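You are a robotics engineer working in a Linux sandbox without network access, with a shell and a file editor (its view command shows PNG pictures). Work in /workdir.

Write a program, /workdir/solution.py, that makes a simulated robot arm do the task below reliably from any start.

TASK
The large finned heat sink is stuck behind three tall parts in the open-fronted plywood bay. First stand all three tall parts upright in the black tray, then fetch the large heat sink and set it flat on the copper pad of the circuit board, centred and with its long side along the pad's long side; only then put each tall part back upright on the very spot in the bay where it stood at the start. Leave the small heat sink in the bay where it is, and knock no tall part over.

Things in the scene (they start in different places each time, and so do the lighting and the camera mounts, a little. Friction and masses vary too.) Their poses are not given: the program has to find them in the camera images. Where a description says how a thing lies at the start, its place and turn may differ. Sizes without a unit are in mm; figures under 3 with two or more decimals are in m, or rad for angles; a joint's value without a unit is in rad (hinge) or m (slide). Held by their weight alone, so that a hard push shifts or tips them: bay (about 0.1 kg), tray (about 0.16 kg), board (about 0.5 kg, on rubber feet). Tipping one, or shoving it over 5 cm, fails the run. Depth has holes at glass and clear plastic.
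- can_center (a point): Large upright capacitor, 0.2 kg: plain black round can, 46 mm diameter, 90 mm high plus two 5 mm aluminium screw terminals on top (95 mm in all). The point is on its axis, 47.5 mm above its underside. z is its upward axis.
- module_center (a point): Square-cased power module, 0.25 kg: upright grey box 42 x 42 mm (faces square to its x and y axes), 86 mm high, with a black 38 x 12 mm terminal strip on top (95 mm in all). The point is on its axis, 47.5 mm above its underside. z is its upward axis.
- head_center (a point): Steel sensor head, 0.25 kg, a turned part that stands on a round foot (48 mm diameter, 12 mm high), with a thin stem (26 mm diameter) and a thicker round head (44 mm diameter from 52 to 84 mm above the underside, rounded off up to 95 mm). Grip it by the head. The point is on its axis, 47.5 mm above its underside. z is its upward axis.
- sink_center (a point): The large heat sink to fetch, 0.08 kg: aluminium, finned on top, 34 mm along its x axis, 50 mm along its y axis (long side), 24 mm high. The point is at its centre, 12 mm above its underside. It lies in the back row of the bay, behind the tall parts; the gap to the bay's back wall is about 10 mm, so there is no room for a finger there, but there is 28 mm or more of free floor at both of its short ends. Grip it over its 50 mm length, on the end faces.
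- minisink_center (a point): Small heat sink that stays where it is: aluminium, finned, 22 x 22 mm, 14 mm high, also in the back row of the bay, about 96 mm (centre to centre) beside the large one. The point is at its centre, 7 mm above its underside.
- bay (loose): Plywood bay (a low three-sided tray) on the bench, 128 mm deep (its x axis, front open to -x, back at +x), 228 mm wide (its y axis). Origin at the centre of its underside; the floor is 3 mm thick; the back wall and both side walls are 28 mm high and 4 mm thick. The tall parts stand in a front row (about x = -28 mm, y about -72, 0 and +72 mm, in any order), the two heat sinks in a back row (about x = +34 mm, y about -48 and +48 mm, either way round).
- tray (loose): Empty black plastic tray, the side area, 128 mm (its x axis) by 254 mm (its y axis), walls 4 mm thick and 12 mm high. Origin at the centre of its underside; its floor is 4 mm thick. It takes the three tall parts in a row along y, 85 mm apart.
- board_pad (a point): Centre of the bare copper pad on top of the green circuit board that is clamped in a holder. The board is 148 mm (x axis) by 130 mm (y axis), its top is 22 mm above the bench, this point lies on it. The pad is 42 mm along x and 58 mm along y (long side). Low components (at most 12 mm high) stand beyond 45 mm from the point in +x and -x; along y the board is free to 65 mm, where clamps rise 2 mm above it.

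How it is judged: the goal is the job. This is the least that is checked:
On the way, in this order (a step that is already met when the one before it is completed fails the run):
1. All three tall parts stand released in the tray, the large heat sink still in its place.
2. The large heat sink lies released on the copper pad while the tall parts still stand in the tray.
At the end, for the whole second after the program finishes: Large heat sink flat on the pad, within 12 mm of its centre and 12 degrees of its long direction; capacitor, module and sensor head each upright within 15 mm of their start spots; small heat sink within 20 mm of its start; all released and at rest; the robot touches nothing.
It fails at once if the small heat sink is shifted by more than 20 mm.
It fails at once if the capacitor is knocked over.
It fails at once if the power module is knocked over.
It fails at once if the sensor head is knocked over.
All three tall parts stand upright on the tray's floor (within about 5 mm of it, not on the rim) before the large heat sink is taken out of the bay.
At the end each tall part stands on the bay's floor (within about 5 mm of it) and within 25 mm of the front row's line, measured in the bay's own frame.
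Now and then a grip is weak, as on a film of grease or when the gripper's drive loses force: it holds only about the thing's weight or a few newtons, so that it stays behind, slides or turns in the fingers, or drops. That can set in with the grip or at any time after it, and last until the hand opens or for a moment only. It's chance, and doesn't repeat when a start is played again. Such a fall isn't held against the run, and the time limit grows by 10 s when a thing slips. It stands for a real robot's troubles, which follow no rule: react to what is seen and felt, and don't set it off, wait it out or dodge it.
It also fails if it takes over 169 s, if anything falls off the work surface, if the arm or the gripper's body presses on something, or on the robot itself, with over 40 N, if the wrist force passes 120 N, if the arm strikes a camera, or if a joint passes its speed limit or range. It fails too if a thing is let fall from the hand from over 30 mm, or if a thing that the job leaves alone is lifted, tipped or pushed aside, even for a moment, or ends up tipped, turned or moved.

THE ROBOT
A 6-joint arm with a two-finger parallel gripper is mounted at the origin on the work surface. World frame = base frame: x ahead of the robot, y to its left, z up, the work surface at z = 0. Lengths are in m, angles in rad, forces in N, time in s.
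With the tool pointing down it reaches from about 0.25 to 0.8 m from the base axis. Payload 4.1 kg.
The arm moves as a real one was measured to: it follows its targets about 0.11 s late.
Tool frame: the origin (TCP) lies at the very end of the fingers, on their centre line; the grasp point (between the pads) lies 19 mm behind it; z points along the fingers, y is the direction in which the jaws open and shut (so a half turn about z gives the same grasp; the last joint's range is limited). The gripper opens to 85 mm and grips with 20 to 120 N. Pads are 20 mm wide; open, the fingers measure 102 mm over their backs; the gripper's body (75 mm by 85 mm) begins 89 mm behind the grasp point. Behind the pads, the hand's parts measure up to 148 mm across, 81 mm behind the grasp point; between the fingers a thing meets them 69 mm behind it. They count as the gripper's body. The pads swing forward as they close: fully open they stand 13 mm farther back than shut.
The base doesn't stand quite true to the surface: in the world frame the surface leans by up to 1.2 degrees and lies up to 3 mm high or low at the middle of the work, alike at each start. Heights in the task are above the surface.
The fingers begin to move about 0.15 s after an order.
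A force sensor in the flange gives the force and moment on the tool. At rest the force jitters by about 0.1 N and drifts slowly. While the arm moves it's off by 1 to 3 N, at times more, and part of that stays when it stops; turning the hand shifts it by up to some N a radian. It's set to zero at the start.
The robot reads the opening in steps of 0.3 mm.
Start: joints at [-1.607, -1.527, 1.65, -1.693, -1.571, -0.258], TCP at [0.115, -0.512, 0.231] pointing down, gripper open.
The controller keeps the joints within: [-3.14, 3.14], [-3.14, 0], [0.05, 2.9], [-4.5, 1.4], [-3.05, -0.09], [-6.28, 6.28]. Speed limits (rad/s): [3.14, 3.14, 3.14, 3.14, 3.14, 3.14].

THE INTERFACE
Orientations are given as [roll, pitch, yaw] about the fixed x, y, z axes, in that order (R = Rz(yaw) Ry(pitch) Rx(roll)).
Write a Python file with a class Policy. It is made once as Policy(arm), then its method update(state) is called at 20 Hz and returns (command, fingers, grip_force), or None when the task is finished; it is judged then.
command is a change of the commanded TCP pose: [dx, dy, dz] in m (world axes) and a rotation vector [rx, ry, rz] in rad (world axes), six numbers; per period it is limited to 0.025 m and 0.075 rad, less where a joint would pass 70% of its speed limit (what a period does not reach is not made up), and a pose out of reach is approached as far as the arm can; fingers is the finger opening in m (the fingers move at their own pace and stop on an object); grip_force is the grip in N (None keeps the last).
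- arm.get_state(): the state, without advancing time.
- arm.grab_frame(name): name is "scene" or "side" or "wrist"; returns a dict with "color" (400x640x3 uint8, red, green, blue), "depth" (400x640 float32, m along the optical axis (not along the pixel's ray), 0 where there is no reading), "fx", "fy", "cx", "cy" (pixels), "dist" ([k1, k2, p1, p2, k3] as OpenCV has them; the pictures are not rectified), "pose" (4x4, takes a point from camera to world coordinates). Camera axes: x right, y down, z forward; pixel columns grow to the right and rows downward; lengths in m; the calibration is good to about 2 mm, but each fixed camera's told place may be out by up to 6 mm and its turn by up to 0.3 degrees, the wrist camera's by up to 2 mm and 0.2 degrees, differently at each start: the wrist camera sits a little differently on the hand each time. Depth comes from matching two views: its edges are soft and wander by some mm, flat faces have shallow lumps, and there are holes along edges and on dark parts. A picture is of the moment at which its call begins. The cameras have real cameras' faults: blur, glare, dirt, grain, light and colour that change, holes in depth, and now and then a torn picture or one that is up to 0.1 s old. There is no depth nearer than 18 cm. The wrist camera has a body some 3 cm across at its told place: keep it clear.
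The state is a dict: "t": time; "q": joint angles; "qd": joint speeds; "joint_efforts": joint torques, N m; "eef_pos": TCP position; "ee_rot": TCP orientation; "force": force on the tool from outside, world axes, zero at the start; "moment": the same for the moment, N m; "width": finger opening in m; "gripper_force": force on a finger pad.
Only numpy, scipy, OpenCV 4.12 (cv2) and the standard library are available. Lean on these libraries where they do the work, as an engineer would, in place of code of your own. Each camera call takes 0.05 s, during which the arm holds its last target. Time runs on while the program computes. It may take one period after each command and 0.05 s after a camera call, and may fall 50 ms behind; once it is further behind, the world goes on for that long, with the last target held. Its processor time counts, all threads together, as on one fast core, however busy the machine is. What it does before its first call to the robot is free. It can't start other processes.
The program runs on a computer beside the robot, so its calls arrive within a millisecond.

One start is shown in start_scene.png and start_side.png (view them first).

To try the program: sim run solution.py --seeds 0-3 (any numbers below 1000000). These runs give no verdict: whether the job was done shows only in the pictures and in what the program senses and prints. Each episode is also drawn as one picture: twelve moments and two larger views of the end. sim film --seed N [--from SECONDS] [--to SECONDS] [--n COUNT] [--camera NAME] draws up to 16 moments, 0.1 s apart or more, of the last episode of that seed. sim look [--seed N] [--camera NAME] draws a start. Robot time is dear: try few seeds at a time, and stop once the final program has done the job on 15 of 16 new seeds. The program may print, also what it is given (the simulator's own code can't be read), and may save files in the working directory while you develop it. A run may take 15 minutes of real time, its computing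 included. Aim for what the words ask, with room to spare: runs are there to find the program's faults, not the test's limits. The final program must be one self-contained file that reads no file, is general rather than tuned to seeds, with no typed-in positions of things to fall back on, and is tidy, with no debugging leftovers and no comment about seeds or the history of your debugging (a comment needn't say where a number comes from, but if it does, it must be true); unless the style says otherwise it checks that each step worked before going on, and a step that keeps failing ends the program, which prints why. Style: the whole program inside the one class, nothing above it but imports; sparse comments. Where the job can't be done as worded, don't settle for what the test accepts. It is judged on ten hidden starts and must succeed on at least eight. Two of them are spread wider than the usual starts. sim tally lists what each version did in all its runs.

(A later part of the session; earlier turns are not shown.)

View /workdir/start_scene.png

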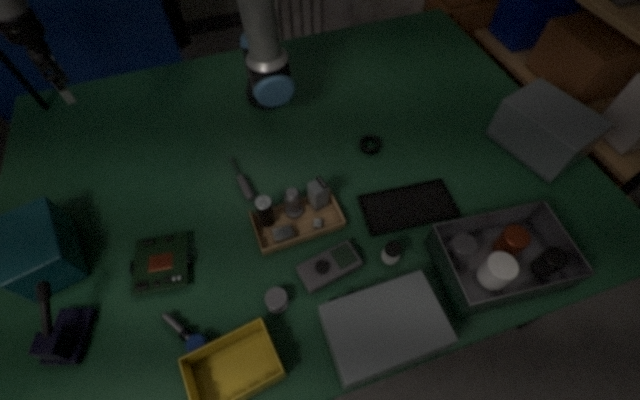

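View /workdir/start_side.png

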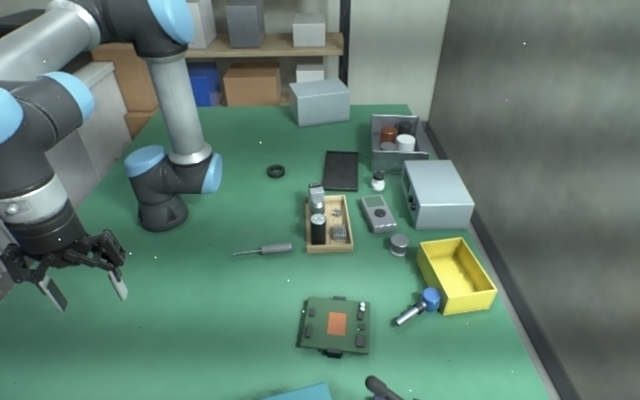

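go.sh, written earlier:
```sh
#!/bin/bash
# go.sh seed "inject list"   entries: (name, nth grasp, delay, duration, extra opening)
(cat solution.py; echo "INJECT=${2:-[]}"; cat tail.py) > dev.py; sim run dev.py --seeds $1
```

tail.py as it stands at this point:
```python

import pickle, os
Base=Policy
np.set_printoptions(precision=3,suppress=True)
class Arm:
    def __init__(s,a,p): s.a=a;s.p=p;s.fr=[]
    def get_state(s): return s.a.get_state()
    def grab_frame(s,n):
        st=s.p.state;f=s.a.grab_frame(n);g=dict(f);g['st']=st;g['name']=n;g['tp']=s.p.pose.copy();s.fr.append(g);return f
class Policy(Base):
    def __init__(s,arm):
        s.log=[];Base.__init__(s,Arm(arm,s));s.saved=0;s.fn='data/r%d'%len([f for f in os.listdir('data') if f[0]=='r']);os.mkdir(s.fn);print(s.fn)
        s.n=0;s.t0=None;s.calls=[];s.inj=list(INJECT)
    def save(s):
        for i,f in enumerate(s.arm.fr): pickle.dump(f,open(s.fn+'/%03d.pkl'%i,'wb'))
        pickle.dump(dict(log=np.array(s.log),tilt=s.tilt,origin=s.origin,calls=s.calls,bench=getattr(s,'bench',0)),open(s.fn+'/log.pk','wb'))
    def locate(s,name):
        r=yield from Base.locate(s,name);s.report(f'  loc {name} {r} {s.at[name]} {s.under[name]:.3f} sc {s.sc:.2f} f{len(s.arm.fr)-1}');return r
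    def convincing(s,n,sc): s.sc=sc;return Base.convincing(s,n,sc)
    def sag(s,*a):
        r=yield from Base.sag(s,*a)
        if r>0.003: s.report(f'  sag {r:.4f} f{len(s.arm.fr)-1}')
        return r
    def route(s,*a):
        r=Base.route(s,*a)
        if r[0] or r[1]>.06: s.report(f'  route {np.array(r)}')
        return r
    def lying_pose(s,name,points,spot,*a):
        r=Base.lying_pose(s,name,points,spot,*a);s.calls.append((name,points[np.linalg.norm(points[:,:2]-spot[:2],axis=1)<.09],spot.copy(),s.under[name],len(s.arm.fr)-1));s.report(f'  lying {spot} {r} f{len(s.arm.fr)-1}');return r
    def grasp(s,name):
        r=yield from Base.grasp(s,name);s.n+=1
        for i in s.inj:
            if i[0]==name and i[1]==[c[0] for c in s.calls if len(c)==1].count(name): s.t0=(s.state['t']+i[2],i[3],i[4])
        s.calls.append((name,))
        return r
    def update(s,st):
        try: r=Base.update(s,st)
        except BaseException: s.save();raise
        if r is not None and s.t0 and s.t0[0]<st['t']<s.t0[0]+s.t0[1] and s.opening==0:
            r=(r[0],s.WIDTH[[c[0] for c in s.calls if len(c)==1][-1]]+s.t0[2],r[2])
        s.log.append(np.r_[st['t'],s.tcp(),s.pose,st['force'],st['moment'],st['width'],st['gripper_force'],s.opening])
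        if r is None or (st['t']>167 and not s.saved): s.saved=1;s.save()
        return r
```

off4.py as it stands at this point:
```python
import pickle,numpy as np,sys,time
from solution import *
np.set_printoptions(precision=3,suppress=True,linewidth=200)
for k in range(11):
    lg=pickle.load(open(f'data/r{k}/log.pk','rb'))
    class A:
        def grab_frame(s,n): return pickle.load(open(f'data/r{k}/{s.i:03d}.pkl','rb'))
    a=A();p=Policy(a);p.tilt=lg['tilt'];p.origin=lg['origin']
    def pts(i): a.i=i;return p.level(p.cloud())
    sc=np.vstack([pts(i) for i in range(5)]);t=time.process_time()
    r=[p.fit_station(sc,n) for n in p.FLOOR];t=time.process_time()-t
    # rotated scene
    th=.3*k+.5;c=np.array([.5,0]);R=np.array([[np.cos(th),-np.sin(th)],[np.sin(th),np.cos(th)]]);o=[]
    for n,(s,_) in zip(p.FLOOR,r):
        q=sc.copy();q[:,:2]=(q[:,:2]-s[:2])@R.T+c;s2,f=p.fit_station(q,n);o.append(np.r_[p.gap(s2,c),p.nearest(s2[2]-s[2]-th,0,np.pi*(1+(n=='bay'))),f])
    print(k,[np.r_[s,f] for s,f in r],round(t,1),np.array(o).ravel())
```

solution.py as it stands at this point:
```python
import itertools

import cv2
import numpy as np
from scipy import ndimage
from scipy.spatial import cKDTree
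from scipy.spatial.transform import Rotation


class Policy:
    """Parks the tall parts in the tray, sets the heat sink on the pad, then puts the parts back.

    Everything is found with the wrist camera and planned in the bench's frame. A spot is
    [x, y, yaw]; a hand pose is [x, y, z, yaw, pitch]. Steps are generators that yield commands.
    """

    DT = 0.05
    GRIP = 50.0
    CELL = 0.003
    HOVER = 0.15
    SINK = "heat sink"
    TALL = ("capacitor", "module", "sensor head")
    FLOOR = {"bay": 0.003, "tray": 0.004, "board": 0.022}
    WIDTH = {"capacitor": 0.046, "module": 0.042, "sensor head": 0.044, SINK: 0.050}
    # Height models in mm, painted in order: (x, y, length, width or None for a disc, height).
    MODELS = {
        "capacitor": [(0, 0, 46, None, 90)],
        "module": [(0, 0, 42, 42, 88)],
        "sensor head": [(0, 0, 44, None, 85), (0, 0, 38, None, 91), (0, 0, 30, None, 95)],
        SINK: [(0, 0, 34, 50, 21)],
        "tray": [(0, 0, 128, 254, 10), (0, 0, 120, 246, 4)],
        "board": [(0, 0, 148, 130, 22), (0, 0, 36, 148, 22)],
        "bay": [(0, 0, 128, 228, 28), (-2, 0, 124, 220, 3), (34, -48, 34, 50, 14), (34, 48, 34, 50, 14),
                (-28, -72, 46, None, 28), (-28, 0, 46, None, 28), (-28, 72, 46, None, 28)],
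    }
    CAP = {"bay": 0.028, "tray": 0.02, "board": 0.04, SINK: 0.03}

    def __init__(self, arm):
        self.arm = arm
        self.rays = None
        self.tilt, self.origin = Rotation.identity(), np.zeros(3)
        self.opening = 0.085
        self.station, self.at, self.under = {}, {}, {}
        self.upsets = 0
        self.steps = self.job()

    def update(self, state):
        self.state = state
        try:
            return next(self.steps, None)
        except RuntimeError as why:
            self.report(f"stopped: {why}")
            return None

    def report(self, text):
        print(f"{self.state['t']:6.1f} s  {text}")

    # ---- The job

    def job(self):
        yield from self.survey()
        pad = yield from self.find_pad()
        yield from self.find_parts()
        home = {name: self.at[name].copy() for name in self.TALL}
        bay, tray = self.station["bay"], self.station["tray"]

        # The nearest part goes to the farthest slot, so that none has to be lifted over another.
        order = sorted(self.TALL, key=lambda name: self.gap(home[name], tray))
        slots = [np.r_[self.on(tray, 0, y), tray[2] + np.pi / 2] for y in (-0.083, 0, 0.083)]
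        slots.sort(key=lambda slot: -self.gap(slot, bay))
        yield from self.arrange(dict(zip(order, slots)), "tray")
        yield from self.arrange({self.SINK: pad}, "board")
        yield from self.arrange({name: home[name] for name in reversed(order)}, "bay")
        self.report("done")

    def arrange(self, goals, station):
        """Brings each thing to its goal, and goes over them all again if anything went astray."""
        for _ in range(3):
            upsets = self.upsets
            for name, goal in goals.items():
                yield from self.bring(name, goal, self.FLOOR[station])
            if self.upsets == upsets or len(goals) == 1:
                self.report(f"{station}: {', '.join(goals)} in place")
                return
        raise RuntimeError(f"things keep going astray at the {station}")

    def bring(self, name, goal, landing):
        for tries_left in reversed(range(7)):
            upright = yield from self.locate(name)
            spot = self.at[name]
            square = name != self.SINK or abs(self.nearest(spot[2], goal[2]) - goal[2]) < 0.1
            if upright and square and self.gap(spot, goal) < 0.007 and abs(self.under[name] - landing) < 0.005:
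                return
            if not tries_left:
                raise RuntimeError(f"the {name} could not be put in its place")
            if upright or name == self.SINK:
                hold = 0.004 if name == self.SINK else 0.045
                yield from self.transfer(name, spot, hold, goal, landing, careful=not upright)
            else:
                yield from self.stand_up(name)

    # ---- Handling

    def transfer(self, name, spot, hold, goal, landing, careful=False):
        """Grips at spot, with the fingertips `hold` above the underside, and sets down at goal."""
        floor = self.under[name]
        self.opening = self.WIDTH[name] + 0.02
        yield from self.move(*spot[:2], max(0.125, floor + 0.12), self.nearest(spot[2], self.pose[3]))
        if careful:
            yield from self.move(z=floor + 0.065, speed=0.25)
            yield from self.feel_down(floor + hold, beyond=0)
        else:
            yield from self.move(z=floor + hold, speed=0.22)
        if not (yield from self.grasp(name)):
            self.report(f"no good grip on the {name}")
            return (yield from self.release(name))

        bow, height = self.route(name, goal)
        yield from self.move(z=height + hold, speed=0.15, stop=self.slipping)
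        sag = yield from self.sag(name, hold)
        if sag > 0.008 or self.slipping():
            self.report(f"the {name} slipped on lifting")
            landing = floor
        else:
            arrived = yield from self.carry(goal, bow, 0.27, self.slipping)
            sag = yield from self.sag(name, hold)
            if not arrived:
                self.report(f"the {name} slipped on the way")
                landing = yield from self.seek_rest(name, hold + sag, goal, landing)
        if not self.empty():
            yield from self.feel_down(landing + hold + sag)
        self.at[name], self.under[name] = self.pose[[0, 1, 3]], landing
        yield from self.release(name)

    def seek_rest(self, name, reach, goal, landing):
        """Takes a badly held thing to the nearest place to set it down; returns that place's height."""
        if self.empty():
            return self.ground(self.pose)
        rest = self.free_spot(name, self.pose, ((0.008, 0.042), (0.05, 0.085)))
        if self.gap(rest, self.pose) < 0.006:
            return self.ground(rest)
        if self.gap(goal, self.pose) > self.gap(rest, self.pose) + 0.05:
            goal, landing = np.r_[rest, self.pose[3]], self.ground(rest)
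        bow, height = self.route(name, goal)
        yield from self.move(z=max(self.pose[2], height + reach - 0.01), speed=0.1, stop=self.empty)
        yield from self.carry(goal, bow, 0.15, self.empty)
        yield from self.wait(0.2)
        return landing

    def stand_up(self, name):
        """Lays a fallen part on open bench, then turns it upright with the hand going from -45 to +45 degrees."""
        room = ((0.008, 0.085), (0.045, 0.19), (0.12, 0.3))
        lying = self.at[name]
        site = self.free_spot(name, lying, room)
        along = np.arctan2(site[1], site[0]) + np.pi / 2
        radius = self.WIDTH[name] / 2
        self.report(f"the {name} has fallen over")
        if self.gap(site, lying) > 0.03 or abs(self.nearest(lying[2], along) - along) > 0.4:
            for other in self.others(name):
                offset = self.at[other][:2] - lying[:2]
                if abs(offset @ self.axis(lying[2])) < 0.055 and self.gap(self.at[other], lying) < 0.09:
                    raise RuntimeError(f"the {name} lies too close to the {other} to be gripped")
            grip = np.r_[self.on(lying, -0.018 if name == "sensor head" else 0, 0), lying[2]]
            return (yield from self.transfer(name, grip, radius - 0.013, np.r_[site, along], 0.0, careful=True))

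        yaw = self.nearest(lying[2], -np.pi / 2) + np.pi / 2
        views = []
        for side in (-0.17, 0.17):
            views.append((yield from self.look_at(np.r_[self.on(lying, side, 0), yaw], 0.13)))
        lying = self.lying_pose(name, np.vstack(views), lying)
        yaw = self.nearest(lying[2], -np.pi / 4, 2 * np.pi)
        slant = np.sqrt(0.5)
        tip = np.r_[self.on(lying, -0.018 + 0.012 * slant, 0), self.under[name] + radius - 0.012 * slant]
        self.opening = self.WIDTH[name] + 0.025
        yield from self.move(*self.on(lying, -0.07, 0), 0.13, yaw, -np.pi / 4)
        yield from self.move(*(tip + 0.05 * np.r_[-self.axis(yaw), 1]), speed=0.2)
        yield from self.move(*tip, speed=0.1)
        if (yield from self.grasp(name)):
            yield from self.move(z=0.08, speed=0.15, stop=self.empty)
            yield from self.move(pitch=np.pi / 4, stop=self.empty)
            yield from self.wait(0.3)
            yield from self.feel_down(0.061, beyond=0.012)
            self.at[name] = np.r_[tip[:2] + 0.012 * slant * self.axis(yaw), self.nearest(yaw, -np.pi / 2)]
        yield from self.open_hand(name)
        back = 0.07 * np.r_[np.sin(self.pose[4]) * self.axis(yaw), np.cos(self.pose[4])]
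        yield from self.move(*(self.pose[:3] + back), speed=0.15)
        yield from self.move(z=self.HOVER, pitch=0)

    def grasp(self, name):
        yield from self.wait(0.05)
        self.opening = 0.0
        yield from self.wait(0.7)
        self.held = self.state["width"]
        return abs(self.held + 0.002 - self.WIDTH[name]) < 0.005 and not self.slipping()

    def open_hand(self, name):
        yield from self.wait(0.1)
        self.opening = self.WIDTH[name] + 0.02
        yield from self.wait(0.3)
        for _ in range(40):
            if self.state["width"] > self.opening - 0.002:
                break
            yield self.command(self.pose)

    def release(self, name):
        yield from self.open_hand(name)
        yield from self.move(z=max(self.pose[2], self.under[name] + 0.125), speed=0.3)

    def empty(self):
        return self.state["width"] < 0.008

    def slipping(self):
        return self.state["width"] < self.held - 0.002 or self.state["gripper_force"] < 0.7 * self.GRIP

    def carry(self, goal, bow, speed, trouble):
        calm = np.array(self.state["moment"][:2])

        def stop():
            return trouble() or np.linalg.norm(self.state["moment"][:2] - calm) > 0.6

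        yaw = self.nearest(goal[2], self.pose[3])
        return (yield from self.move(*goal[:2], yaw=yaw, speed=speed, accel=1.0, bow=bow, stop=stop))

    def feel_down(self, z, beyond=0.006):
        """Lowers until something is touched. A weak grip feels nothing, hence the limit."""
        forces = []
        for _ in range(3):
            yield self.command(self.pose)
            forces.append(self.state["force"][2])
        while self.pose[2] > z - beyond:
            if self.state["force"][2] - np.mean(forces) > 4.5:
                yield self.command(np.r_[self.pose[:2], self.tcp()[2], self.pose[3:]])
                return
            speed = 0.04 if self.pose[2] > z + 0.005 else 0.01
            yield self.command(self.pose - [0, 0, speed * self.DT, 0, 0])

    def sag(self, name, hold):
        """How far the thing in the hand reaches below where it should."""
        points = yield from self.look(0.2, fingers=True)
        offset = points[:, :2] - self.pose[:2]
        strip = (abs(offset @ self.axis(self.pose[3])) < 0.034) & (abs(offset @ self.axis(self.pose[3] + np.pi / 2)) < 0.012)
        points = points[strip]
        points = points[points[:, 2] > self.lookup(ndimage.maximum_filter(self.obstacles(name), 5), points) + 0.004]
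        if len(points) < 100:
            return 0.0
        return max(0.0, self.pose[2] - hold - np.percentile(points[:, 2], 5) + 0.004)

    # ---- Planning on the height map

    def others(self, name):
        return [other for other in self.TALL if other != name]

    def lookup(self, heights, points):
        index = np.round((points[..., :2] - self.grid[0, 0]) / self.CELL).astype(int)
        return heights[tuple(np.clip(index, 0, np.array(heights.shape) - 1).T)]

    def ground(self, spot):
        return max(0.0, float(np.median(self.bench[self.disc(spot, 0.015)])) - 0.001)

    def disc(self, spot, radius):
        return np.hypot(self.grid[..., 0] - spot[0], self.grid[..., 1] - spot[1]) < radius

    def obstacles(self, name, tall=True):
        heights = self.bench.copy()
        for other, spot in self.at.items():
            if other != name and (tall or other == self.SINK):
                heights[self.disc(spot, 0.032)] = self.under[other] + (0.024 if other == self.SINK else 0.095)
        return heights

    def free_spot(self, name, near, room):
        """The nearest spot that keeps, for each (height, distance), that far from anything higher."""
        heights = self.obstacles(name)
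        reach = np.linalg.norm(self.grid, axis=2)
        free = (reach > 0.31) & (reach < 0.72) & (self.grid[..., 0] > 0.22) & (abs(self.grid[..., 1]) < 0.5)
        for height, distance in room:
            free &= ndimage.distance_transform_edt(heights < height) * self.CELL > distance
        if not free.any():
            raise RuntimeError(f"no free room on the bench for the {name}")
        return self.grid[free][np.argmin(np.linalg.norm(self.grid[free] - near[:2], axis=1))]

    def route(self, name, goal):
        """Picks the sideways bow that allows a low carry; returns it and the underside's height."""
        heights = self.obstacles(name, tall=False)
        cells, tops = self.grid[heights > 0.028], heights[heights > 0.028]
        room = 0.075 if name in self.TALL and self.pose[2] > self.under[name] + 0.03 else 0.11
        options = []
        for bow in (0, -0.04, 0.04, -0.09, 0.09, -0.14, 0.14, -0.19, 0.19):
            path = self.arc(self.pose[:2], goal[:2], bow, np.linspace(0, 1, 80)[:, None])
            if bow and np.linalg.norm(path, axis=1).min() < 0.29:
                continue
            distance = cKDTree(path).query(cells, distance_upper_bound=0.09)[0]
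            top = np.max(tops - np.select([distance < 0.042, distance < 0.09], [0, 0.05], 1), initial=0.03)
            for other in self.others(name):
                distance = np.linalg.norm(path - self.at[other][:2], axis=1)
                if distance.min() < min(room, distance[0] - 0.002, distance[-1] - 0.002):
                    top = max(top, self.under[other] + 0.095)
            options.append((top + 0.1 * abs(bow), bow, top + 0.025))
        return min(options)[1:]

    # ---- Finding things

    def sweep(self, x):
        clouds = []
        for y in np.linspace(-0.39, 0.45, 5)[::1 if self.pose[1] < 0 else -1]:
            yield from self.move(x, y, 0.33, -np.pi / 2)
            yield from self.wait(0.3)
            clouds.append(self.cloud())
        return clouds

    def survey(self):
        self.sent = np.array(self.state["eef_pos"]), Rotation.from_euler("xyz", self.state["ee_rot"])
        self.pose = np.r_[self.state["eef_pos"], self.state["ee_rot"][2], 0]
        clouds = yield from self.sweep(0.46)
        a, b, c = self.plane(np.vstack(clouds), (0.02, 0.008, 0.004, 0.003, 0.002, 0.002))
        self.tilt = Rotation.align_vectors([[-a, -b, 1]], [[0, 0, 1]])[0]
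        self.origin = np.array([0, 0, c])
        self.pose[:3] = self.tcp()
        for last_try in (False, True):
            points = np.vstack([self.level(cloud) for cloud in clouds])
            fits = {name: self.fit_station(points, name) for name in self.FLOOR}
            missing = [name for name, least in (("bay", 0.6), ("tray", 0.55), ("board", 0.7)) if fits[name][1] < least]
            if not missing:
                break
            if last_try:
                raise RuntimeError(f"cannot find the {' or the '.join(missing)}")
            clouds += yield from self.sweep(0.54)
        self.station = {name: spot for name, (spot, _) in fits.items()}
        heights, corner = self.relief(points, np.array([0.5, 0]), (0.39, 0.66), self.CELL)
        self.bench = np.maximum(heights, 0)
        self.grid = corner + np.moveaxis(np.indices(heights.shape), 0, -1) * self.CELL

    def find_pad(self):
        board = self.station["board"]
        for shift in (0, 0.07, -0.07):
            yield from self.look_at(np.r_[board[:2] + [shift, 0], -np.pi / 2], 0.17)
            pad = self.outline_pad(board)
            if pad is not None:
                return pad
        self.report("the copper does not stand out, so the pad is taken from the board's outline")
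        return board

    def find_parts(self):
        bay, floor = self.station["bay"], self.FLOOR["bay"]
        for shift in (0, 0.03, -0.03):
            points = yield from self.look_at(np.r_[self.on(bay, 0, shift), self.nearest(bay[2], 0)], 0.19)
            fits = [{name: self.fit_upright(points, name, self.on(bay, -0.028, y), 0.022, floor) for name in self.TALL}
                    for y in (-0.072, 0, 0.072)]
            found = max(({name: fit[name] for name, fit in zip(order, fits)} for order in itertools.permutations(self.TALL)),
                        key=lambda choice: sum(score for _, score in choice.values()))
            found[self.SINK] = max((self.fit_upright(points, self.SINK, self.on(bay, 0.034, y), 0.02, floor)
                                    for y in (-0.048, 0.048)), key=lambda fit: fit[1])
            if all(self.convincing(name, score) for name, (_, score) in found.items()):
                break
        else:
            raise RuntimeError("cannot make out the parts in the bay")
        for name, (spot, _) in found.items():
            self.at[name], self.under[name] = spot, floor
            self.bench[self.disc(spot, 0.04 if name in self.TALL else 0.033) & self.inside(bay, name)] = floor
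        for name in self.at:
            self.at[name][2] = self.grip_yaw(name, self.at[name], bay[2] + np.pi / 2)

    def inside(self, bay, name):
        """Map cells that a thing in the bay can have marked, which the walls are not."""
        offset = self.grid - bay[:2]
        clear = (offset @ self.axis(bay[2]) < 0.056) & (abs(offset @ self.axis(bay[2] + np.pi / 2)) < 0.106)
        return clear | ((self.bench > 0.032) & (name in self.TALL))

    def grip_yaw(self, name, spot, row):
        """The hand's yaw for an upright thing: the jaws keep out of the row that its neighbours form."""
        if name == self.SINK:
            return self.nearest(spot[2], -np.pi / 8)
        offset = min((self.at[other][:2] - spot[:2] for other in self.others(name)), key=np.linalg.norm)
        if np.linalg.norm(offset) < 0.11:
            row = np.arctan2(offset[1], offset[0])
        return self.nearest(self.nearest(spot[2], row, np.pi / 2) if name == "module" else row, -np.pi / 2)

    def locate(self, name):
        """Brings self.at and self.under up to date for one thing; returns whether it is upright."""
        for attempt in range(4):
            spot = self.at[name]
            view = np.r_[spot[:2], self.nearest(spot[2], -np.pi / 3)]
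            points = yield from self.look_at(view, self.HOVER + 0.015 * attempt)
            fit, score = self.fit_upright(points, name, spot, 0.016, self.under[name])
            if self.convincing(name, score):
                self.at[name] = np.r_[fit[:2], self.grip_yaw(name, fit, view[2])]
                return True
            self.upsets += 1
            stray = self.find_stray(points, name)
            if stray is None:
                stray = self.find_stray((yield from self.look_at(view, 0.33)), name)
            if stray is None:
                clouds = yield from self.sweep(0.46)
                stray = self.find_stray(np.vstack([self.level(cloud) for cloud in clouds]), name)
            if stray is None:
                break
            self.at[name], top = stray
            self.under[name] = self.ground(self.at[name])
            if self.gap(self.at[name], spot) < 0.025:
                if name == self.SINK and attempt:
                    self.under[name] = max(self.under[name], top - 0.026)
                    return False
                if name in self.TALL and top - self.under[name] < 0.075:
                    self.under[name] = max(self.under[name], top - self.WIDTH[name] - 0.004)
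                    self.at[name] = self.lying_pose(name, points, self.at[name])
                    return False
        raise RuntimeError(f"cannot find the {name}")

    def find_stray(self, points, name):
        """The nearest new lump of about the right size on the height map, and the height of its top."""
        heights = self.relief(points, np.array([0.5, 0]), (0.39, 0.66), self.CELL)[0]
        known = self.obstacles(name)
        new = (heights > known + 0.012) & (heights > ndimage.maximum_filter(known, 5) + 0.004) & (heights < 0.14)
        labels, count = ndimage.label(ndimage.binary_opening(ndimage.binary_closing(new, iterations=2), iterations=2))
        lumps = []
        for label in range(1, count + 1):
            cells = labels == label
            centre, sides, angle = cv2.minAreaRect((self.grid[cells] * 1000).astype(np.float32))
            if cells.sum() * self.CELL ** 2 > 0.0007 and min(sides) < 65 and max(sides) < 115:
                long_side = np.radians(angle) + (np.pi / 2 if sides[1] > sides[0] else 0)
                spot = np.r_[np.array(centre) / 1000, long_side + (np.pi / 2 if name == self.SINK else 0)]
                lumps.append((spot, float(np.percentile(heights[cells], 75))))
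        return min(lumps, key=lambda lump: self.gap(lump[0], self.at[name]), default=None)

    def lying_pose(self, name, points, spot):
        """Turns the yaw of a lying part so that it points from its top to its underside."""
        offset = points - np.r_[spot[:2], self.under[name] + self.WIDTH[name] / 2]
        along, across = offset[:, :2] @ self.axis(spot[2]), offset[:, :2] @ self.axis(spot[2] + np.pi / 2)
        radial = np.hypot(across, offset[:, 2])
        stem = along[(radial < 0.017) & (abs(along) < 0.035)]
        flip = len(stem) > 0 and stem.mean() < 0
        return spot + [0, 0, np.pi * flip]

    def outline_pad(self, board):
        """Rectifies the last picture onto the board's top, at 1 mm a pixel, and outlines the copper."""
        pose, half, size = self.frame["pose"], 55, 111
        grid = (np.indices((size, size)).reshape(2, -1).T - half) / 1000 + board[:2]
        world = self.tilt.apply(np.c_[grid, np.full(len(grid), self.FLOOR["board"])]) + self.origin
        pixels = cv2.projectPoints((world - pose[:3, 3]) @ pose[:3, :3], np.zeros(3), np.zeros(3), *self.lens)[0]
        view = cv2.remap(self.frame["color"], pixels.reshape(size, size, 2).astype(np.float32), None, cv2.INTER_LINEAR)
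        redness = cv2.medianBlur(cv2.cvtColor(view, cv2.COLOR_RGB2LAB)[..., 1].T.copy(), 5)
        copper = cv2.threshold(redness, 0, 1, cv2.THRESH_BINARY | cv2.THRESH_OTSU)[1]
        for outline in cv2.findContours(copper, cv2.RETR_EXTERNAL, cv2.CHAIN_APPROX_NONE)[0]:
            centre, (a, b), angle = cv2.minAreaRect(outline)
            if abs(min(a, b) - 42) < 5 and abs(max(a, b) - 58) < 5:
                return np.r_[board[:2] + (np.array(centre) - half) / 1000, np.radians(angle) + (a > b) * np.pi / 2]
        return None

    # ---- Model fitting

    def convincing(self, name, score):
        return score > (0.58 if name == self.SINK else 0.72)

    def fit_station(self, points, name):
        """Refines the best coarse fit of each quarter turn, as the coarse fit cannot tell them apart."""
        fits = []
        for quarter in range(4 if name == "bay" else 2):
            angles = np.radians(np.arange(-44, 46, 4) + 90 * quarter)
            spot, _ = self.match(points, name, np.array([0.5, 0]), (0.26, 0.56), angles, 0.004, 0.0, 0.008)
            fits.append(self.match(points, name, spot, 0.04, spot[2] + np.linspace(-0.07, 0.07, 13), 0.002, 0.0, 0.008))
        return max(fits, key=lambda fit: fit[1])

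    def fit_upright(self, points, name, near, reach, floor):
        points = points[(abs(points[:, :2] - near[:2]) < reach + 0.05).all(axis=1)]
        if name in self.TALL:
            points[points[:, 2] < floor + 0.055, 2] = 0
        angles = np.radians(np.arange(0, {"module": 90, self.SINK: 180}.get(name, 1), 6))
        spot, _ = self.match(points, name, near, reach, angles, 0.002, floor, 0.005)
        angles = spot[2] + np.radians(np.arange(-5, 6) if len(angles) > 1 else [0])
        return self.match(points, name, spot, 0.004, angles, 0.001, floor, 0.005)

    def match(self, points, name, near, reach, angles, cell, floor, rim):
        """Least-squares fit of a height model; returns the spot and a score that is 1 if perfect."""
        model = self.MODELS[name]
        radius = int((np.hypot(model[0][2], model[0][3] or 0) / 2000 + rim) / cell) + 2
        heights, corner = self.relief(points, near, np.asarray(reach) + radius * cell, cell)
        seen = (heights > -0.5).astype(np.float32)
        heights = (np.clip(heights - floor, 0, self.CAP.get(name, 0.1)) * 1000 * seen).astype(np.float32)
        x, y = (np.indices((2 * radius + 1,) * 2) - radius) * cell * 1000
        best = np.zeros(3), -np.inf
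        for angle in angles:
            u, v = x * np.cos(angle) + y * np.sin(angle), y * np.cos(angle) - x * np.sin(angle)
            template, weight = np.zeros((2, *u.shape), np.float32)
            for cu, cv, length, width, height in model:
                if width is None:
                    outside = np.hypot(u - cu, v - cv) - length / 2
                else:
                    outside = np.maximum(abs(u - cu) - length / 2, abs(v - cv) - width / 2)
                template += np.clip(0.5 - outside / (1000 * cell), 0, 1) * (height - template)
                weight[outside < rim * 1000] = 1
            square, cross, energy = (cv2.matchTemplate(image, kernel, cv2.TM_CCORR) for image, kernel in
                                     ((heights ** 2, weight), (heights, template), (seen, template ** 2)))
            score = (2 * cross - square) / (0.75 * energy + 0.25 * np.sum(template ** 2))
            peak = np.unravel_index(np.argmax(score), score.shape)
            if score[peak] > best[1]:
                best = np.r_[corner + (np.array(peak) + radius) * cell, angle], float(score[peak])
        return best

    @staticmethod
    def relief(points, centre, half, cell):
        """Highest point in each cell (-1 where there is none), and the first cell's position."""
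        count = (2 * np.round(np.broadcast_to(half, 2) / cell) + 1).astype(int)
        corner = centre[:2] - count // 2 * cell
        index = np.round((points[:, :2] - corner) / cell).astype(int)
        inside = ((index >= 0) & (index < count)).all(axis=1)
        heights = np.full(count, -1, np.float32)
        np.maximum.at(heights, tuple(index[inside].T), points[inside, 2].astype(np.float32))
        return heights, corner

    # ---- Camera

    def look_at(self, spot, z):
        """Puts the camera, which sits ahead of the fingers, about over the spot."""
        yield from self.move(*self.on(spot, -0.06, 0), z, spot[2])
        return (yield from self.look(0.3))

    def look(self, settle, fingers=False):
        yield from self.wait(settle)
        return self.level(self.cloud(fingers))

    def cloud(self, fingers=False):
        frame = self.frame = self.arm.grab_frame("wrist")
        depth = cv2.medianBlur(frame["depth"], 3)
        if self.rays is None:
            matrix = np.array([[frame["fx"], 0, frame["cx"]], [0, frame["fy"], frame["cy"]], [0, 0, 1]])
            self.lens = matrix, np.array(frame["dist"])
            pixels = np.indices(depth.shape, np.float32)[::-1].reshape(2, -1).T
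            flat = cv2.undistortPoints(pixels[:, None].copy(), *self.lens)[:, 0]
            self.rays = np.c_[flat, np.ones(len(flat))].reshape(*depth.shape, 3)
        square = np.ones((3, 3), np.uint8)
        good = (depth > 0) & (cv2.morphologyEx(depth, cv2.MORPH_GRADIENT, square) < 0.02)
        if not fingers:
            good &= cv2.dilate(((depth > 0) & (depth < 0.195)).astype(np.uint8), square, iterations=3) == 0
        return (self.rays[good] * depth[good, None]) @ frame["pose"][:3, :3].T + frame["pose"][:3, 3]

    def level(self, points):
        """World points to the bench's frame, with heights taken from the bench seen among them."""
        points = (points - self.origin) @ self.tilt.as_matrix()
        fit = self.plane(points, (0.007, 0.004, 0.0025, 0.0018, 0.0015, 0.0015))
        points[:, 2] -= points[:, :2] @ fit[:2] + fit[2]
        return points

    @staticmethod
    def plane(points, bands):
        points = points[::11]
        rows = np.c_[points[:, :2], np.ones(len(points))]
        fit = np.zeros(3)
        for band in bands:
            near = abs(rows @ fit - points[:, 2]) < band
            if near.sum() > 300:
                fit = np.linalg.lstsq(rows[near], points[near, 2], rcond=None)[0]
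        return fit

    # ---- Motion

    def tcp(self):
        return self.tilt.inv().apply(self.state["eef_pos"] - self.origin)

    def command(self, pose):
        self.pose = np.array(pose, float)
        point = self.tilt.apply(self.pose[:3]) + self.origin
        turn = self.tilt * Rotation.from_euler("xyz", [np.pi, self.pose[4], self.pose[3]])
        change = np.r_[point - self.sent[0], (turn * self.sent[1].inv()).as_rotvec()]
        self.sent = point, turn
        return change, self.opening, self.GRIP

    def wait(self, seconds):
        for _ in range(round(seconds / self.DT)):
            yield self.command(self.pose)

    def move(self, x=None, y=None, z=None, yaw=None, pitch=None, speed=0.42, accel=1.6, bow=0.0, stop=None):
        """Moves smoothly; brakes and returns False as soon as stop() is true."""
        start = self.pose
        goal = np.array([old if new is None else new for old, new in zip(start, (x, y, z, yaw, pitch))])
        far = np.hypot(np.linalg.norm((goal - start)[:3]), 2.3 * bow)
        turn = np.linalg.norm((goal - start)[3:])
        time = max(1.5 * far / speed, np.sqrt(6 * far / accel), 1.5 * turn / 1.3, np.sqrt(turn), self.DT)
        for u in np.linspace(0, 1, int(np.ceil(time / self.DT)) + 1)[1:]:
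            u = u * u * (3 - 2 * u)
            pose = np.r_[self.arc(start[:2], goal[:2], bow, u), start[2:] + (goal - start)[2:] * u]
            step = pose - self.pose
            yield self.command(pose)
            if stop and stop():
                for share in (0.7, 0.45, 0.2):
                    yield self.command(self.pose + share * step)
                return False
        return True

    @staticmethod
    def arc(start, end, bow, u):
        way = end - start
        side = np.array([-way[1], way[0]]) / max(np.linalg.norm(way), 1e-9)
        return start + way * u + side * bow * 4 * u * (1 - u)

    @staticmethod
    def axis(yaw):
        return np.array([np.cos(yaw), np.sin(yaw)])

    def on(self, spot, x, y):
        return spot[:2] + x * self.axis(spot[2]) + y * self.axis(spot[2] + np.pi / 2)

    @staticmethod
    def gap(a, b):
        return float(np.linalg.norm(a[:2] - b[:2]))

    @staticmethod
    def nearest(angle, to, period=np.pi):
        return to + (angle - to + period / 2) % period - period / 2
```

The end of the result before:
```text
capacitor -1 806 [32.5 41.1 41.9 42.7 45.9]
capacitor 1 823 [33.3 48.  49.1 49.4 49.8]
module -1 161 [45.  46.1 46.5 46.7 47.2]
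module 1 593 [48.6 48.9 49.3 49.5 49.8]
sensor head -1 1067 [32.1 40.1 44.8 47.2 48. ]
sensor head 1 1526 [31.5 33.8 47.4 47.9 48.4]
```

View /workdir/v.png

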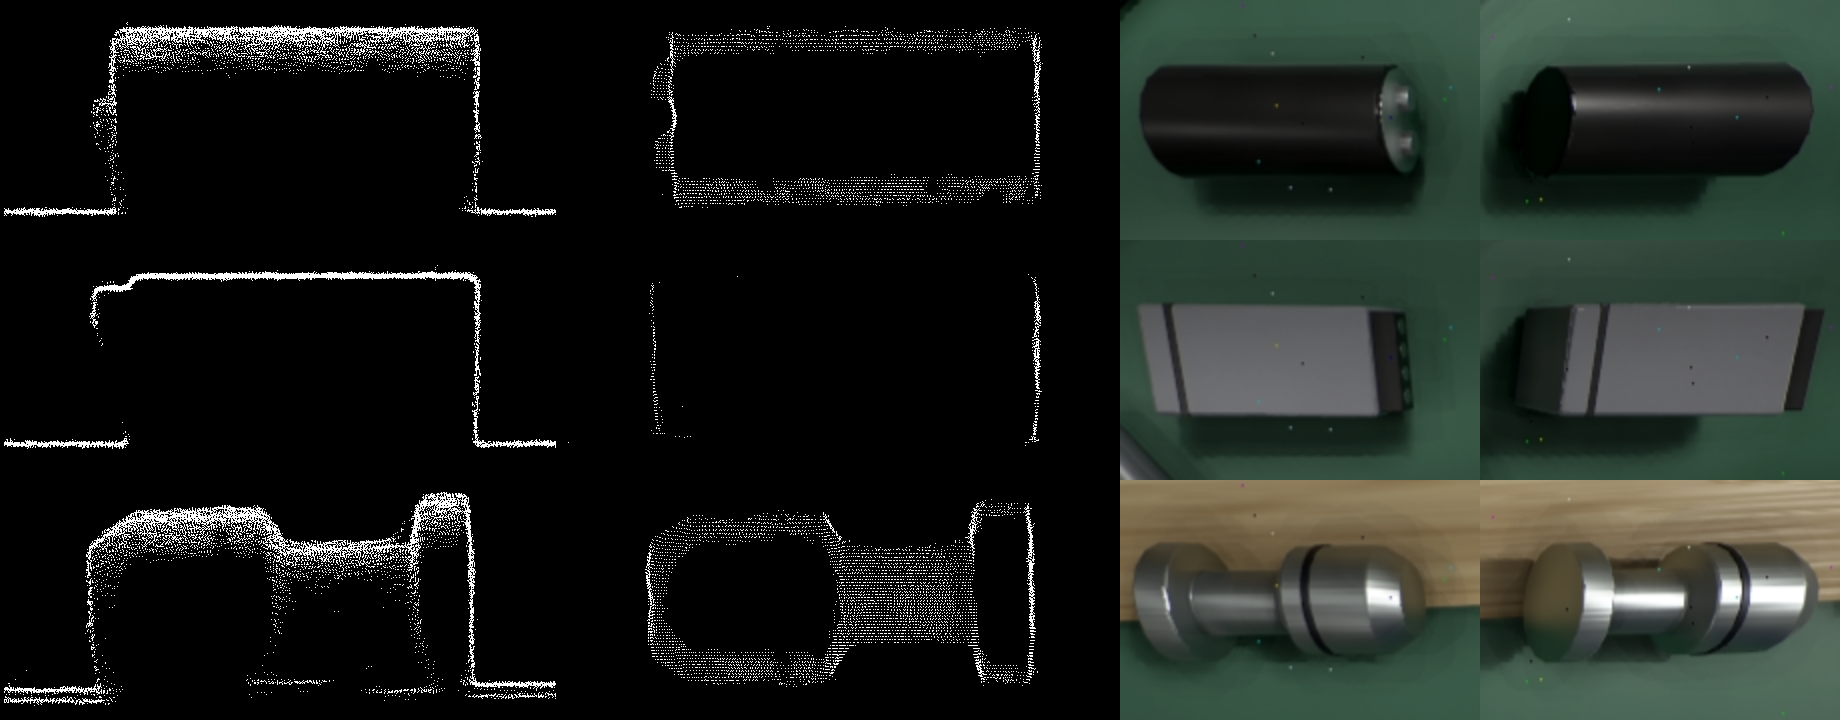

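```bash
cd /workdir; python3 - <<'E'
s=open('solution.py').read()
def rep(a,b):
    global s
    assert s.count(a)==1,a
    s=s.replace(a,b)
def sub(a,b,new):
    global s
    i=s.index(a);j=s.index(b,i);s=s[:i]+new+s[j:]
rep("self.station, self.at, self.under = {}, {}, {}","self.station, self.at, self.under, self.placed = {}, {}, {}, {}")
sub("    def arrange","    # ---- Handling",'''    def arrange(self, goals, station):
        """Brings each thing to its goal; after any upset, goes over all that has been placed."""
        todo = {name: (goal, self.FLOOR[station]) for name, goal in goals.items()}
        self.placed.update(todo)
        for _ in range(4):
            upsets = self.upsets
            for name, (goal, landing) in todo.items():
                yield from self.bring(name, goal, landing)
            if self.upsets == upsets:
                return self.report(f"{station}: {', '.join(goals)} in place")
            todo = self.placed
        raise RuntimeError(f"things keep going astray at the {station}")

    def bring(self, name, goal, landing):
        upsets = self.upsets
        for tries_left in reversed(range(7)):
            upright = yield from self.locate(name)
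            spot = self.at[name]
            square = name != self.SINK or abs(self.nearest(spot[2], goal[2]) - goal[2]) < 0.1
            if upright and square and self.gap(spot, goal) < 0.007 and abs(self.under[name] - landing) < 0.005:
                return
            if not tries_left:
                raise RuntimeError(f"the {name} could not be put in its place")
            if upright or name == self.SINK:
                hold = 0.004 if name == self.SINK else 0.045
                yield from self.transfer(name, spot, hold, goal, landing, careful=self.upsets > upsets)
            else:
                yield from self.stand_up(name)

    def upset(self, text):
        self.upsets += 1
        self.report(text)

''')
rep("landing, careful=False):","landing, careful):")
rep('''            yield from self.move(z=floor + 0.065, speed=0.25)
            yield from self.feel_down(floor + hold, beyond=0)''','''            yield from self.move(z=floor + max(hold, 0.04) + 0.01, speed=0.2)
            yield from self.feel_down(floor + hold, floor + hold)''')
rep('self.report(f"no good grip','self.upset(f"no good grip')
rep('self.report(f"the {name} slipped on lifting','self.upset(f"the {name} slipped on lifting')
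rep('self.report(f"the {name} slipped on the way','self.upset(f"the {name} slipped on the way')
rep("self.feel_down(landing + hold + sag)","self.feel_down(landing + hold + sag, landing + hold - 0.006)")
rep("self.feel_down(0.061, beyond=0.012)","self.feel_down(0.06, 0.045)")
rep('''        self.report(f"the {name} has fallen over")
''','')
rep('''            for other in self.others(name):
                offset = self.at[other][:2] - lying[:2]''','''            self.report(f"the {name} has fallen over")
            for other in self.others(name):
                offset = self.at[other][:2] - lying[:2]''')
rep('''        return self.state["width"] < 0.008
''','''        closing = self.state["width"] < self.held - 0.004 and self.state["gripper_force"] < 0.5
        return closing or self.state["width"] < 0.008
''')
sub("    def feel_down","    # ---- Planning",'''    def feel_down(self, expected, lowest):
        """Lowers until something is touched. A weak grip feels nothing, hence the lower limit."""
        forces = []
        for _ in range(3):
            yield self.command(self.pose)
            forces.append(self.state["force"][2])
        while self.pose[2] > lowest:
            if self.state["force"][2] - np.mean(forces) > 4.5:
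                yield self.command(np.r_[self.pose[:2], self.tcp()[2], self.pose[3:]])
                return
            speed = 0.035 if self.pose[2] > expected + 0.005 else 0.01
            yield self.command(self.pose - [0, 0, speed * self.DT, 0, 0])

    def sag(self, name, hold):
        """How far the thing in the hand is seen to reach below where it should."""
        yield from self.wait(0.2)
        points = self.level(self.cloud(fingers=True))
        points = points[self.within(points, self.pose[[0, 1, 3]], 0.028, 0.012)]
        points = points[points[:, 2] > self.lookup(ndimage.maximum_filter(self.obstacles(name), 5), points) + 0.004]
        if len(points) < 100:
            return 0.0
        return max(0.0, self.pose[2] - hold - np.percentile(points[:, 2], 5) + 0.004)

''')
rep('''        heights = self.obstacles(name)
        reach =''','''        heights = self.obstacles(name)
        heights[self.within(self.grid, self.station["bay"], 0.064, 0.114) & (heights < 0.01)] = 0.01
        reach =''')
rep("(reach > 0.31)","(reach > 0.33)")
sub("        for name, (spot, _) in found.items():\n            self.at","    def grip_yaw",'''        for name, (spot, _) in found.items():
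            self.at[name], self.under[name] = spot, floor
            self.bench[self.disc(spot, 0.04)] = floor
        inside = self.within(self.grid, np.r_[self.on(bay, -0.01, 0), bay[2]], 0.068, 0.108)
        self.bench[self.within(self.grid, bay, 0.064, 0.114) & ~inside] = 0.028
        for name in self.at:
            self.at[name][2] = self.grip_yaw(name, self.at[name], bay[2] + np.pi / 2)

''')
sub("    def lying_pose","    def outline_pad",'''    def lying_pose(self, name, points, spot):
        """Turns the yaw of a lying part so that it points from its top to its underside."""
        points = points[self.within(points, spot, 0.06, 0.026) & (points[:, 2] > self.under[name] + 0.006)]
        along = (points[:, :2] - spot[:2]) @ self.axis(spot[2])
        section = np.c_[(points[:, :2] - spot[:2]) @ self.axis(spot[2] + np.pi / 2),
                        points[:, 2] - self.under[name] - self.WIDTH[name] / 2]
        if name == "sensor head":
            # The stem lies towards the underside.
            flip = along[(np.linalg.norm(section, axis=1) < 0.017) & (abs(along) < 0.035)].sum() < 0
        else:
            # The underside ends in a wide flat, the top only in its terminals.
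            ends = [section[way * along > np.percentile(way * along, 99.7) - 0.0025] for way in (1, -1)]
            ahead, behind = (np.linalg.det(np.cov(end.T)) for end in ends)
            flip = behind > ahead
        return spot + [0, 0, np.pi * flip]

''')
sub("    def look_at","    def cloud",'''    def look_at(self, spot, z):
        """Puts the camera, which sits ahead of the fingers, about over the spot and returns what it sees."""
        yield from self.move(*self.on(spot, -0.06, 0), z, spot[2])
        yield from self.wait(0.3)
        point, turn = self.measured()
        if np.linalg.norm(point - self.sent[0]) > 0.002 or (turn * self.sent[1].inv()).magnitude() > 0.015:
            # The controller has dropped part of a move; the next commands make it up.
            self.sent = point, turn
            yield from self.wait(0.5)
        return self.level(self.cloud())

''')
rep('''self.sent = np.array(self.state["eef_pos"]), Rotation.from_euler("xyz", self.state["ee_rot"])''',"self.sent = self.measured()")
rep('''    def tcp(self):''','''    def measured(self):
        return np.array(self.state["eef_pos"]), Rotation.from_euler("xyz", self.state["ee_rot"])

    def tcp(self):''')
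rep('''        change = np.r_[point - self.sent[0], (turn * self.sent[1].inv()).as_rotvec()]
        self.sent = point, turn
        return change, self.opening, self.GRIP''','''        shift, twist = point - self.sent[0], (turn * self.sent[1].inv()).as_rotvec()
        shift *= 0.024 / max(np.linalg.norm(shift), 0.024)
        twist *= 0.07 / max(np.linalg.norm(twist), 0.07)
        self.sent = self.sent[0] + shift, Rotation.from_rotvec(twist) * self.sent[1]
        return np.r_[shift, twist], self.opening, self.GRIP''')
rep("1.5 * turn / 1.3","1.5 * turn / 1.2")
rep('''    @staticmethod
    def gap(''','''    def within(self, points, spot, half_x, half_y):
        offset = points[..., :2] - spot[:2]
        return (abs(offset @ self.axis(spot[2])) < half_x) & (abs(offset @ self.axis(spot[2] + np.pi / 2)) < half_y)

    @staticmethod
    def gap(''')
rep("    @staticmethod\n    def arc(","    # ---- Geometry\n\n    @staticmethod\n    def arc(")
open('solution.py','w').write(s)
t=open('tail.py').read()
t=t.replace("r=(r[0],s.WIDTH","r=(r[0],0,20.) if s.t0[2] is None else (r[0],s.WIDTH")
open('tail.py','w').write(t)
E
python3 - <<'E'
import pickle,numpy as np,sys
sys.path.insert(0,'.')
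from solution import *
p=Policy(None)
for c in pickle.load(open('data/r12/log.pk','rb'))['calls']:
    if len(c)>1:
        n,P,s,u,fi=c;p.under[n]=u
        print(n,fi,[round((p.lying_pose(n,P,s+[dx,0,d])[2]-s[2])%6.283,2) for d in (0,np.pi,.05,np.pi-.05) for dx in (0,.003)])
for k in range(12):
    if k==10: continue
    L=pickle.load(open(f'data/r{k}/log.pk','rb'))['log'];v=np.r_[0,np.linalg.norm(np.diff(L[:,4:6],axis=0),axis=1)]
    idx=np.flatnonzero((L[:,17]==0)&(v>0))
    print(k,np.round([np.linalg.norm(L[g,12:14]-L[g[0],12:14],axis=1).max() for g in np.split(idx,np.flatnonzero(np.diff(idx)>1)+1)],2))
E
./go.sh 13 '[("capacitor",0,0.0,0.9,0.003),("module",0,1.7,9,None),("sensor head",0,1.6,0.06,0.0),("heat sink",0,1.9,0.3,0.003)]'
```

```text
capacitor 11 [np.float64(0.0), np.float64(0.0), np.float64(0.0), np.float64(0.0), np.float64(0.05), np.float64(0.05), np.float64(6.23), np.float64(6.23)]
capacitor 14 [np.float64(0.0), np.float64(0.0), np.float64(0.0), np.float64(0.0), np.float64(0.05), np.float64(0.05), np.float64(6.23), np.float64(6.23)]
capacitor 16 [np.float64(0.0), np.float64(0.0), np.float64(0.0), np.float64(0.0), np.float64(0.05), np.float64(0.05), np.float64(6.23), np.float64(6.23)]
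module 25 [np.float64(3.14), np.float64(3.14), np.float64(3.14), np.float64(3.14), np.float64(3.19), np.float64(3.19), np.float64(3.09), np.float64(3.09)]
module 28 [np.float64(0.0), np.float64(0.0), np.float64(0.0), np.float64(0.0), np.float64(0.05), np.float64(0.05), np.float64(6.23), np.float64(6.23)]
module 30 [np.float64(0.0), np.float64(0.0), np.float64(0.0), np.float64(0.0), np.float64(0.05), np.float64(0.05), np.float64(6.23), np.float64(6.23)]
sensor head 39 [np.float64(0.0), np.float64(0.0), np.float64(0.0), np.float64(0.0), np.float64(0.05), np.float64(0.05), np.float64(6.23), np.float64(6.23)]
sensor head 42 [np.float64(0.0), np.float64(0.0), np.float64(0.0), np.float64(0.0), np.float64(0.05), np.float64(0.05), np.float64(6.23), np.float64(6.23)]
sensor head 44 [np.float64(0.0), np.float64(0.0), np.float64(0.0), np.float64(0.0), np.float64(0.05), np.float64(0.05), np.float64(6.23), np.float64(6.23)]
0 [0.15 0.13 0.15 0.18 0.15 0.13 0.15]
1 [0.23 0.2  0.18 0.12 0.19 0.21 0.22]
2 [0.17 0.16 0.17 0.16 0.17 0.16 0.13]
3 [0.21 0.24 0.22 0.16 0.24 0.21 0.25]
4 [0.19 0.23 0.21 0.17 0.27 0.24 0.23]
5 [0.2  0.21 0.19 0.17 0.2  0.22 0.2 ]
6 [0.19 0.21 0.2  0.12 0.21 0.22 0.19]
7 [0.24 0.21 0.21 0.16 0.21 0.22 0.22]
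8 [0.23 0.25 0.2  0.17 0.2  0.24 0.21]
9 [0.21 0.2  0.2  0.11 0.2  0.21 0.2 ]
11 [0.15 0.14 0.15 0.11 0.16 0.15 0.14]
seed 13: ran (115.01 s, 2.01 s of it while the program computed)
  peaks (forces smoothed over 0.04 s; joint_speed as a share of its limit): {'wrist_N': 44.06, 'joint_speed': 0.59}
  printed:
    data/r13
      14.5 s    loc capacitor True [ 0.493 -0.152 -1.638] 0.003 sc 0.98 f7
      16.9 s    sag 0.0084 f8
      16.9 s  the capacitor slipped on lifting
      19.2 s    loc capacitor True [ 0.492 -0.151 -1.654] 0.003 sc 0.97 f9
      28.5 s    loc capacitor True [ 0.454 -0.468 -1.722] 0.004 sc 0.98 f12
      30.3 s    loc module True [ 0.498 -0.08  -1.815] 0.003 sc 0.96 f13
      38.7 s    loc module True [ 0.467 -0.386 -1.763] 0.004 sc 0.97 f16
      40.4 s    loc sensor head True [ 0.508 -0.008 -1.703] 0.003 sc 0.97 f17
      42.3 s  no good grip on the sensor head
      44.0 s    loc sensor head True [ 0.507 -0.008 -1.703] 0.003 sc 0.98 f18
      53.2 s    loc sensor head True [ 0.48  -0.304 -1.722] 0.004 sc 0.97 f21
      54.4 s    loc capacitor True [ 0.454 -0.468 -1.722] 0.004 sc 0.98 f22
      55.3 s    loc module True [ 0.467 -0.386 -1.763] 0.004 sc 0.97 f23
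      56.3 s    loc sensor head True [ 0.48  -0.304 -1.722] 0.004 sc 0.97 f24
      56.3 s  tray: capacitor, module, sensor head in place
      58.6 s    loc heat sink True [ 0.556 -0.136 -0.14 ] 0.003 sc 0.83 f25
      63.3 s    sag 0.0477 f27
      63.3 s  the heat sink slipped on the way
      65.4 s    loc heat sink True [0.54  0.118 0.14 ] 0.000 sc 0.78 f28
      74.6 s    loc heat sink True [0.549 0.281 0.244] 0.022 sc 0.83 f31
      77.4 s    loc capacitor True [ 0.453 -0.468 -1.734] 0.004 sc 0.98 f32
      78.3 s    loc module True [ 0.467 -0.386 -1.763] 0.004 sc 0.97 f33
      79.3 s    loc sensor head True [ 0.48  -0.304 -1.722] 0.004 sc 0.97 f34
      82.1 s    loc heat sink True [0.549 0.281 0.227] 0.022 sc 0.82 f35
      82.1 s  board: heat sink in place
      85.0 s    loc sensor head True [ 0.48  -0.304 -1.722] 0.004 sc 0.97 f36
      93.4 s    loc sensor head True [ 0.507 -0.01  -1.703] 0.003 sc 0.98 f39
      95.1 s    loc module True [ 0.467 -0.386 -1.763] 0.004 sc 0.97 f40
     103.5 s    loc module True [ 0.497 -0.081 -1.798] 0.003 sc 0.97 f43
     105.2 s    loc capacitor True [ 0.453 -0.468 -1.734] 0.004 sc 0.98 f44
     113.7 s    loc capacitor True [ 0.493 -0.152 -1.623] 0.003 sc 0.98 f47
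     113.7 s  bay: sensor head, module, capacitor in place
     113.7 s  done
seed 13 drawn, picture: /workdir/pics/film_23_13.png
1 run
```

```bash
cd /workdir; python3 - <<'E'
import pickle,numpy as np
np.set_printoptions(precision=4,suppress=True,linewidth=200)
L=pickle.load(open('data/r13/log.pk','rb'))['log']
F=np.linalg.norm(L[:,9:12],axis=1)
for r in L[F>14]: print(r[[0,3,6]],r[9:12].round(1),r[15:])
print()
for r in L[(L[:,0]>32)&(L[:,0]<37)][::6]: print(r[[0,3,6]],r[9:12].round(1),r[15:])
print()
for r in L[(L[:,0]>15.6)&(L[:,0]<18.3)][::2]: print(r[[0,3,6]],r[9:12].round(1),r[15:])
E
```

```text
[15.9083  0.0481  0.048 ] [-8.5  4.2 22.4] [ 0.0452 15.5771  0.    ]
[17.4083  0.0731  0.0731] [-11.3   6.7  54.5] [ 0.0434 35.1642  0.    ]
[17.4583  0.0733  0.0731] [-10.1   7.6  52.8] [ 0.0429 47.5125  0.    ]
[17.5083  0.0737  0.0731] [-3.2  3.3 24. ] [ 0.0427 47.6051  0.    ]
[21.4583  0.0479  0.0477] [-8.7  4.  22.9] [ 0.0452 15.6858  0.    ]
[31.7083  0.0481  0.048 ] [-7.4  4.3 29.9] [ 0.0414 21.0734  0.    ]
[60.3583  0.007   0.007 ] [-2.8 -3.9 22. ] [ 0.0491 12.7284  0.    ]
[68.6083  0.004   0.004 ] [-2.4 -1.2 19.7] [ 0.0491 12.7233  0.    ]
[72.6083  0.0272  0.0272] [-5.3 -5.3 16.6] [ 0.047  52.8652  0.    ]
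[91.5583  0.0489  0.0489] [-2.9  3.  15.8] [ 0.0411 53.6678  0.    ]
[96.5583  0.0491  0.049 ] [-3.8  6.4 28.2] [ 0.0414 23.7893  0.    ]
[106.6583   0.0491   0.049 ] [-6.5  3.8 21.2] [ 0.0452 15.2674  0.    ]

[32.0083  0.0484  0.048 ] [1.5 1.2 6. ] [ 0.0401 52.5033  0.    ]
[32.3083  0.053   0.0705] [ 1.9  1.5 -3.7] [ 0.0401 51.6099  0.    ]
[32.6083  0.0891  0.1   ] [ 2.4  1.1 -1.5] [ 0.0401 51.6334  0.    ]
[32.9583  0.0998  0.1   ] [ 1.7  1.4 -2.5] [ 0.0401 51.6314  0.    ]
[33.2583  0.0998  0.1   ] [ 0.5  2.8 -1.9] [ 0.0401 51.6301  0.    ]
[33.5583  0.0998  0.1   ] [ 1.9  2.2 -2.2] [ 0.0401 51.6293  0.    ]
[33.8583  0.0999  0.1   ] [ 0.6  1.8 -1. ] [ 0.0401 51.6272  0.    ]
[34.1583  0.0998  0.1   ] [ 1.   1.4 -2.4] [ 0.0401 51.623   0.    ]
[34.4583  0.0998  0.1   ] [ 0.9  0.4 -2.5] [ 0.0401 51.6227  0.    ]
[34.7583  0.0997  0.1   ] [ 0.9  1.5 -2.9] [ 0.0401 51.6227  0.    ]
[35.1083  0.0997  0.0965] [ 1.3  2.  -2.4] [ 0.0401 51.6259  0.    ]
[35.4083  0.0912  0.086 ] [ 1.4  1.2 -2. ] [ 0.0401 51.6273  0.    ]
[35.7083  0.0807  0.0755] [ 1.4  1.4 -1.5] [ 0.0401 51.6263  0.    ]
[36.0083  0.0702  0.065 ] [ 1.2  0.7 -2.7] [ 0.0401 51.6269  0.    ]
[36.3083  0.0597  0.0545] [ 1.5  1.4 -1.6] [ 0.0401 51.6269  0.    ]
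[36.6083  0.0516  0.0502] [ 1.2  1.  -2.2] [ 0.0401 51.6231  0.    ]
[36.9083  0.049   0.0491] [-0.6  3.   6.8] [ 0.0401 52.5889  0.    ]

[15.6083  0.0519  0.048 ] [ 0.6  0.9 -0.9] [0.066 0.    0.   ]
[15.7083  0.0485  0.048 ] [1.2 1.2 0. ] [0.066 0.    0.   ]
[15.8083  0.048   0.048 ] [1.4 1.2 0.1] [0.0601 0.     0.    ]
[15.9083  0.0481  0.048 ] [-8.5  4.2 22.4] [ 0.0452 15.5771  0.    ]
[16.0083  0.0485  0.048 ] [0.2 1.6 7.4] [ 0.0439 51.579   0.    ]
[16.1083  0.0485  0.048 ] [0.2 1.8 7.8] [ 0.0439 51.581   0.    ]
[16.2083  0.0485  0.048 ] [0.6 1.8 7.8] [ 0.0439 51.5807  0.    ]
[16.3083  0.0485  0.0492] [0.2 1.8 7.2] [ 0.0439 51.5813  0.    ]
[16.4083  0.0488  0.0575] [ 0.9  1.3 -3. ] [ 0.0439 51.1408  0.    ]
[16.5083  0.053   0.0705] [ 0.7  1.8 -3.4] [ 0.0439 51.1389  0.    ]
[16.6083  0.0634  0.0783] [ 1.1  1.9 -0.6] [0.0491 0.     0.    ]
[16.7083  0.0738  0.0797] [ 1.7  1.4 -0.3] [0.0491 0.0603 0.    ]
[16.8083  0.0786  0.0797] [ 0.8  1.9 -0.7] [0.0491 0.2024 0.    ]
[16.9083  0.0795  0.0797] [ 1.1  1.3 -0.4] [0.0491 0.1981 0.    ]
[17.0583  0.0796  0.0797] [ 1.1  1.1 -0.8] [0.0491 0.1875 0.    ]
[17.1583  0.0796  0.0762] [ 0.9  1.4 -0.3] [0.0491 0.2721 0.    ]
[17.2583  0.0779  0.0727] [0.3 1.8 1. ] [0.0491 0.3309 0.    ]
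[17.3583  0.0746  0.0692] [0.6 1.5 0.9] [0.0491 0.1547 0.    ]
[17.4583  0.0733  0.0731] [-10.1   7.6  52.8] [ 0.0429 47.5125  0.    ]
[17.5583  0.0739  0.0731] [ 1.6 -0.1 11.6] [ 0.0424 49.2394  0.066 ]
[17.6583  0.0739  0.0731] [ 3.  -0.2  8.4] [ 0.0424 49.6296  0.066 ]
[17.7583  0.0734  0.0731] [1.2 0.7 0.3] [0.0483 0.     0.066 ]
[17.8583  0.0731  0.0731] [0.9 0.6 0.3] [0.0632 0.     0.066 ]
[17.9583  0.0732  0.0788] [0.9 0.8 0.2] [0.066 0.    0.066]
[18.0583  0.0757  0.0924] [1.2 1.2 0.1] [0.066 0.    0.066]
[18.1583  0.0853  0.1087] [ 1.3  0.2 -1.5] [0.066 0.    0.066]
[18.2583  0.0999  0.1223] [ 2.5  1.  -1.3] [0.066 0.    0.066]
```

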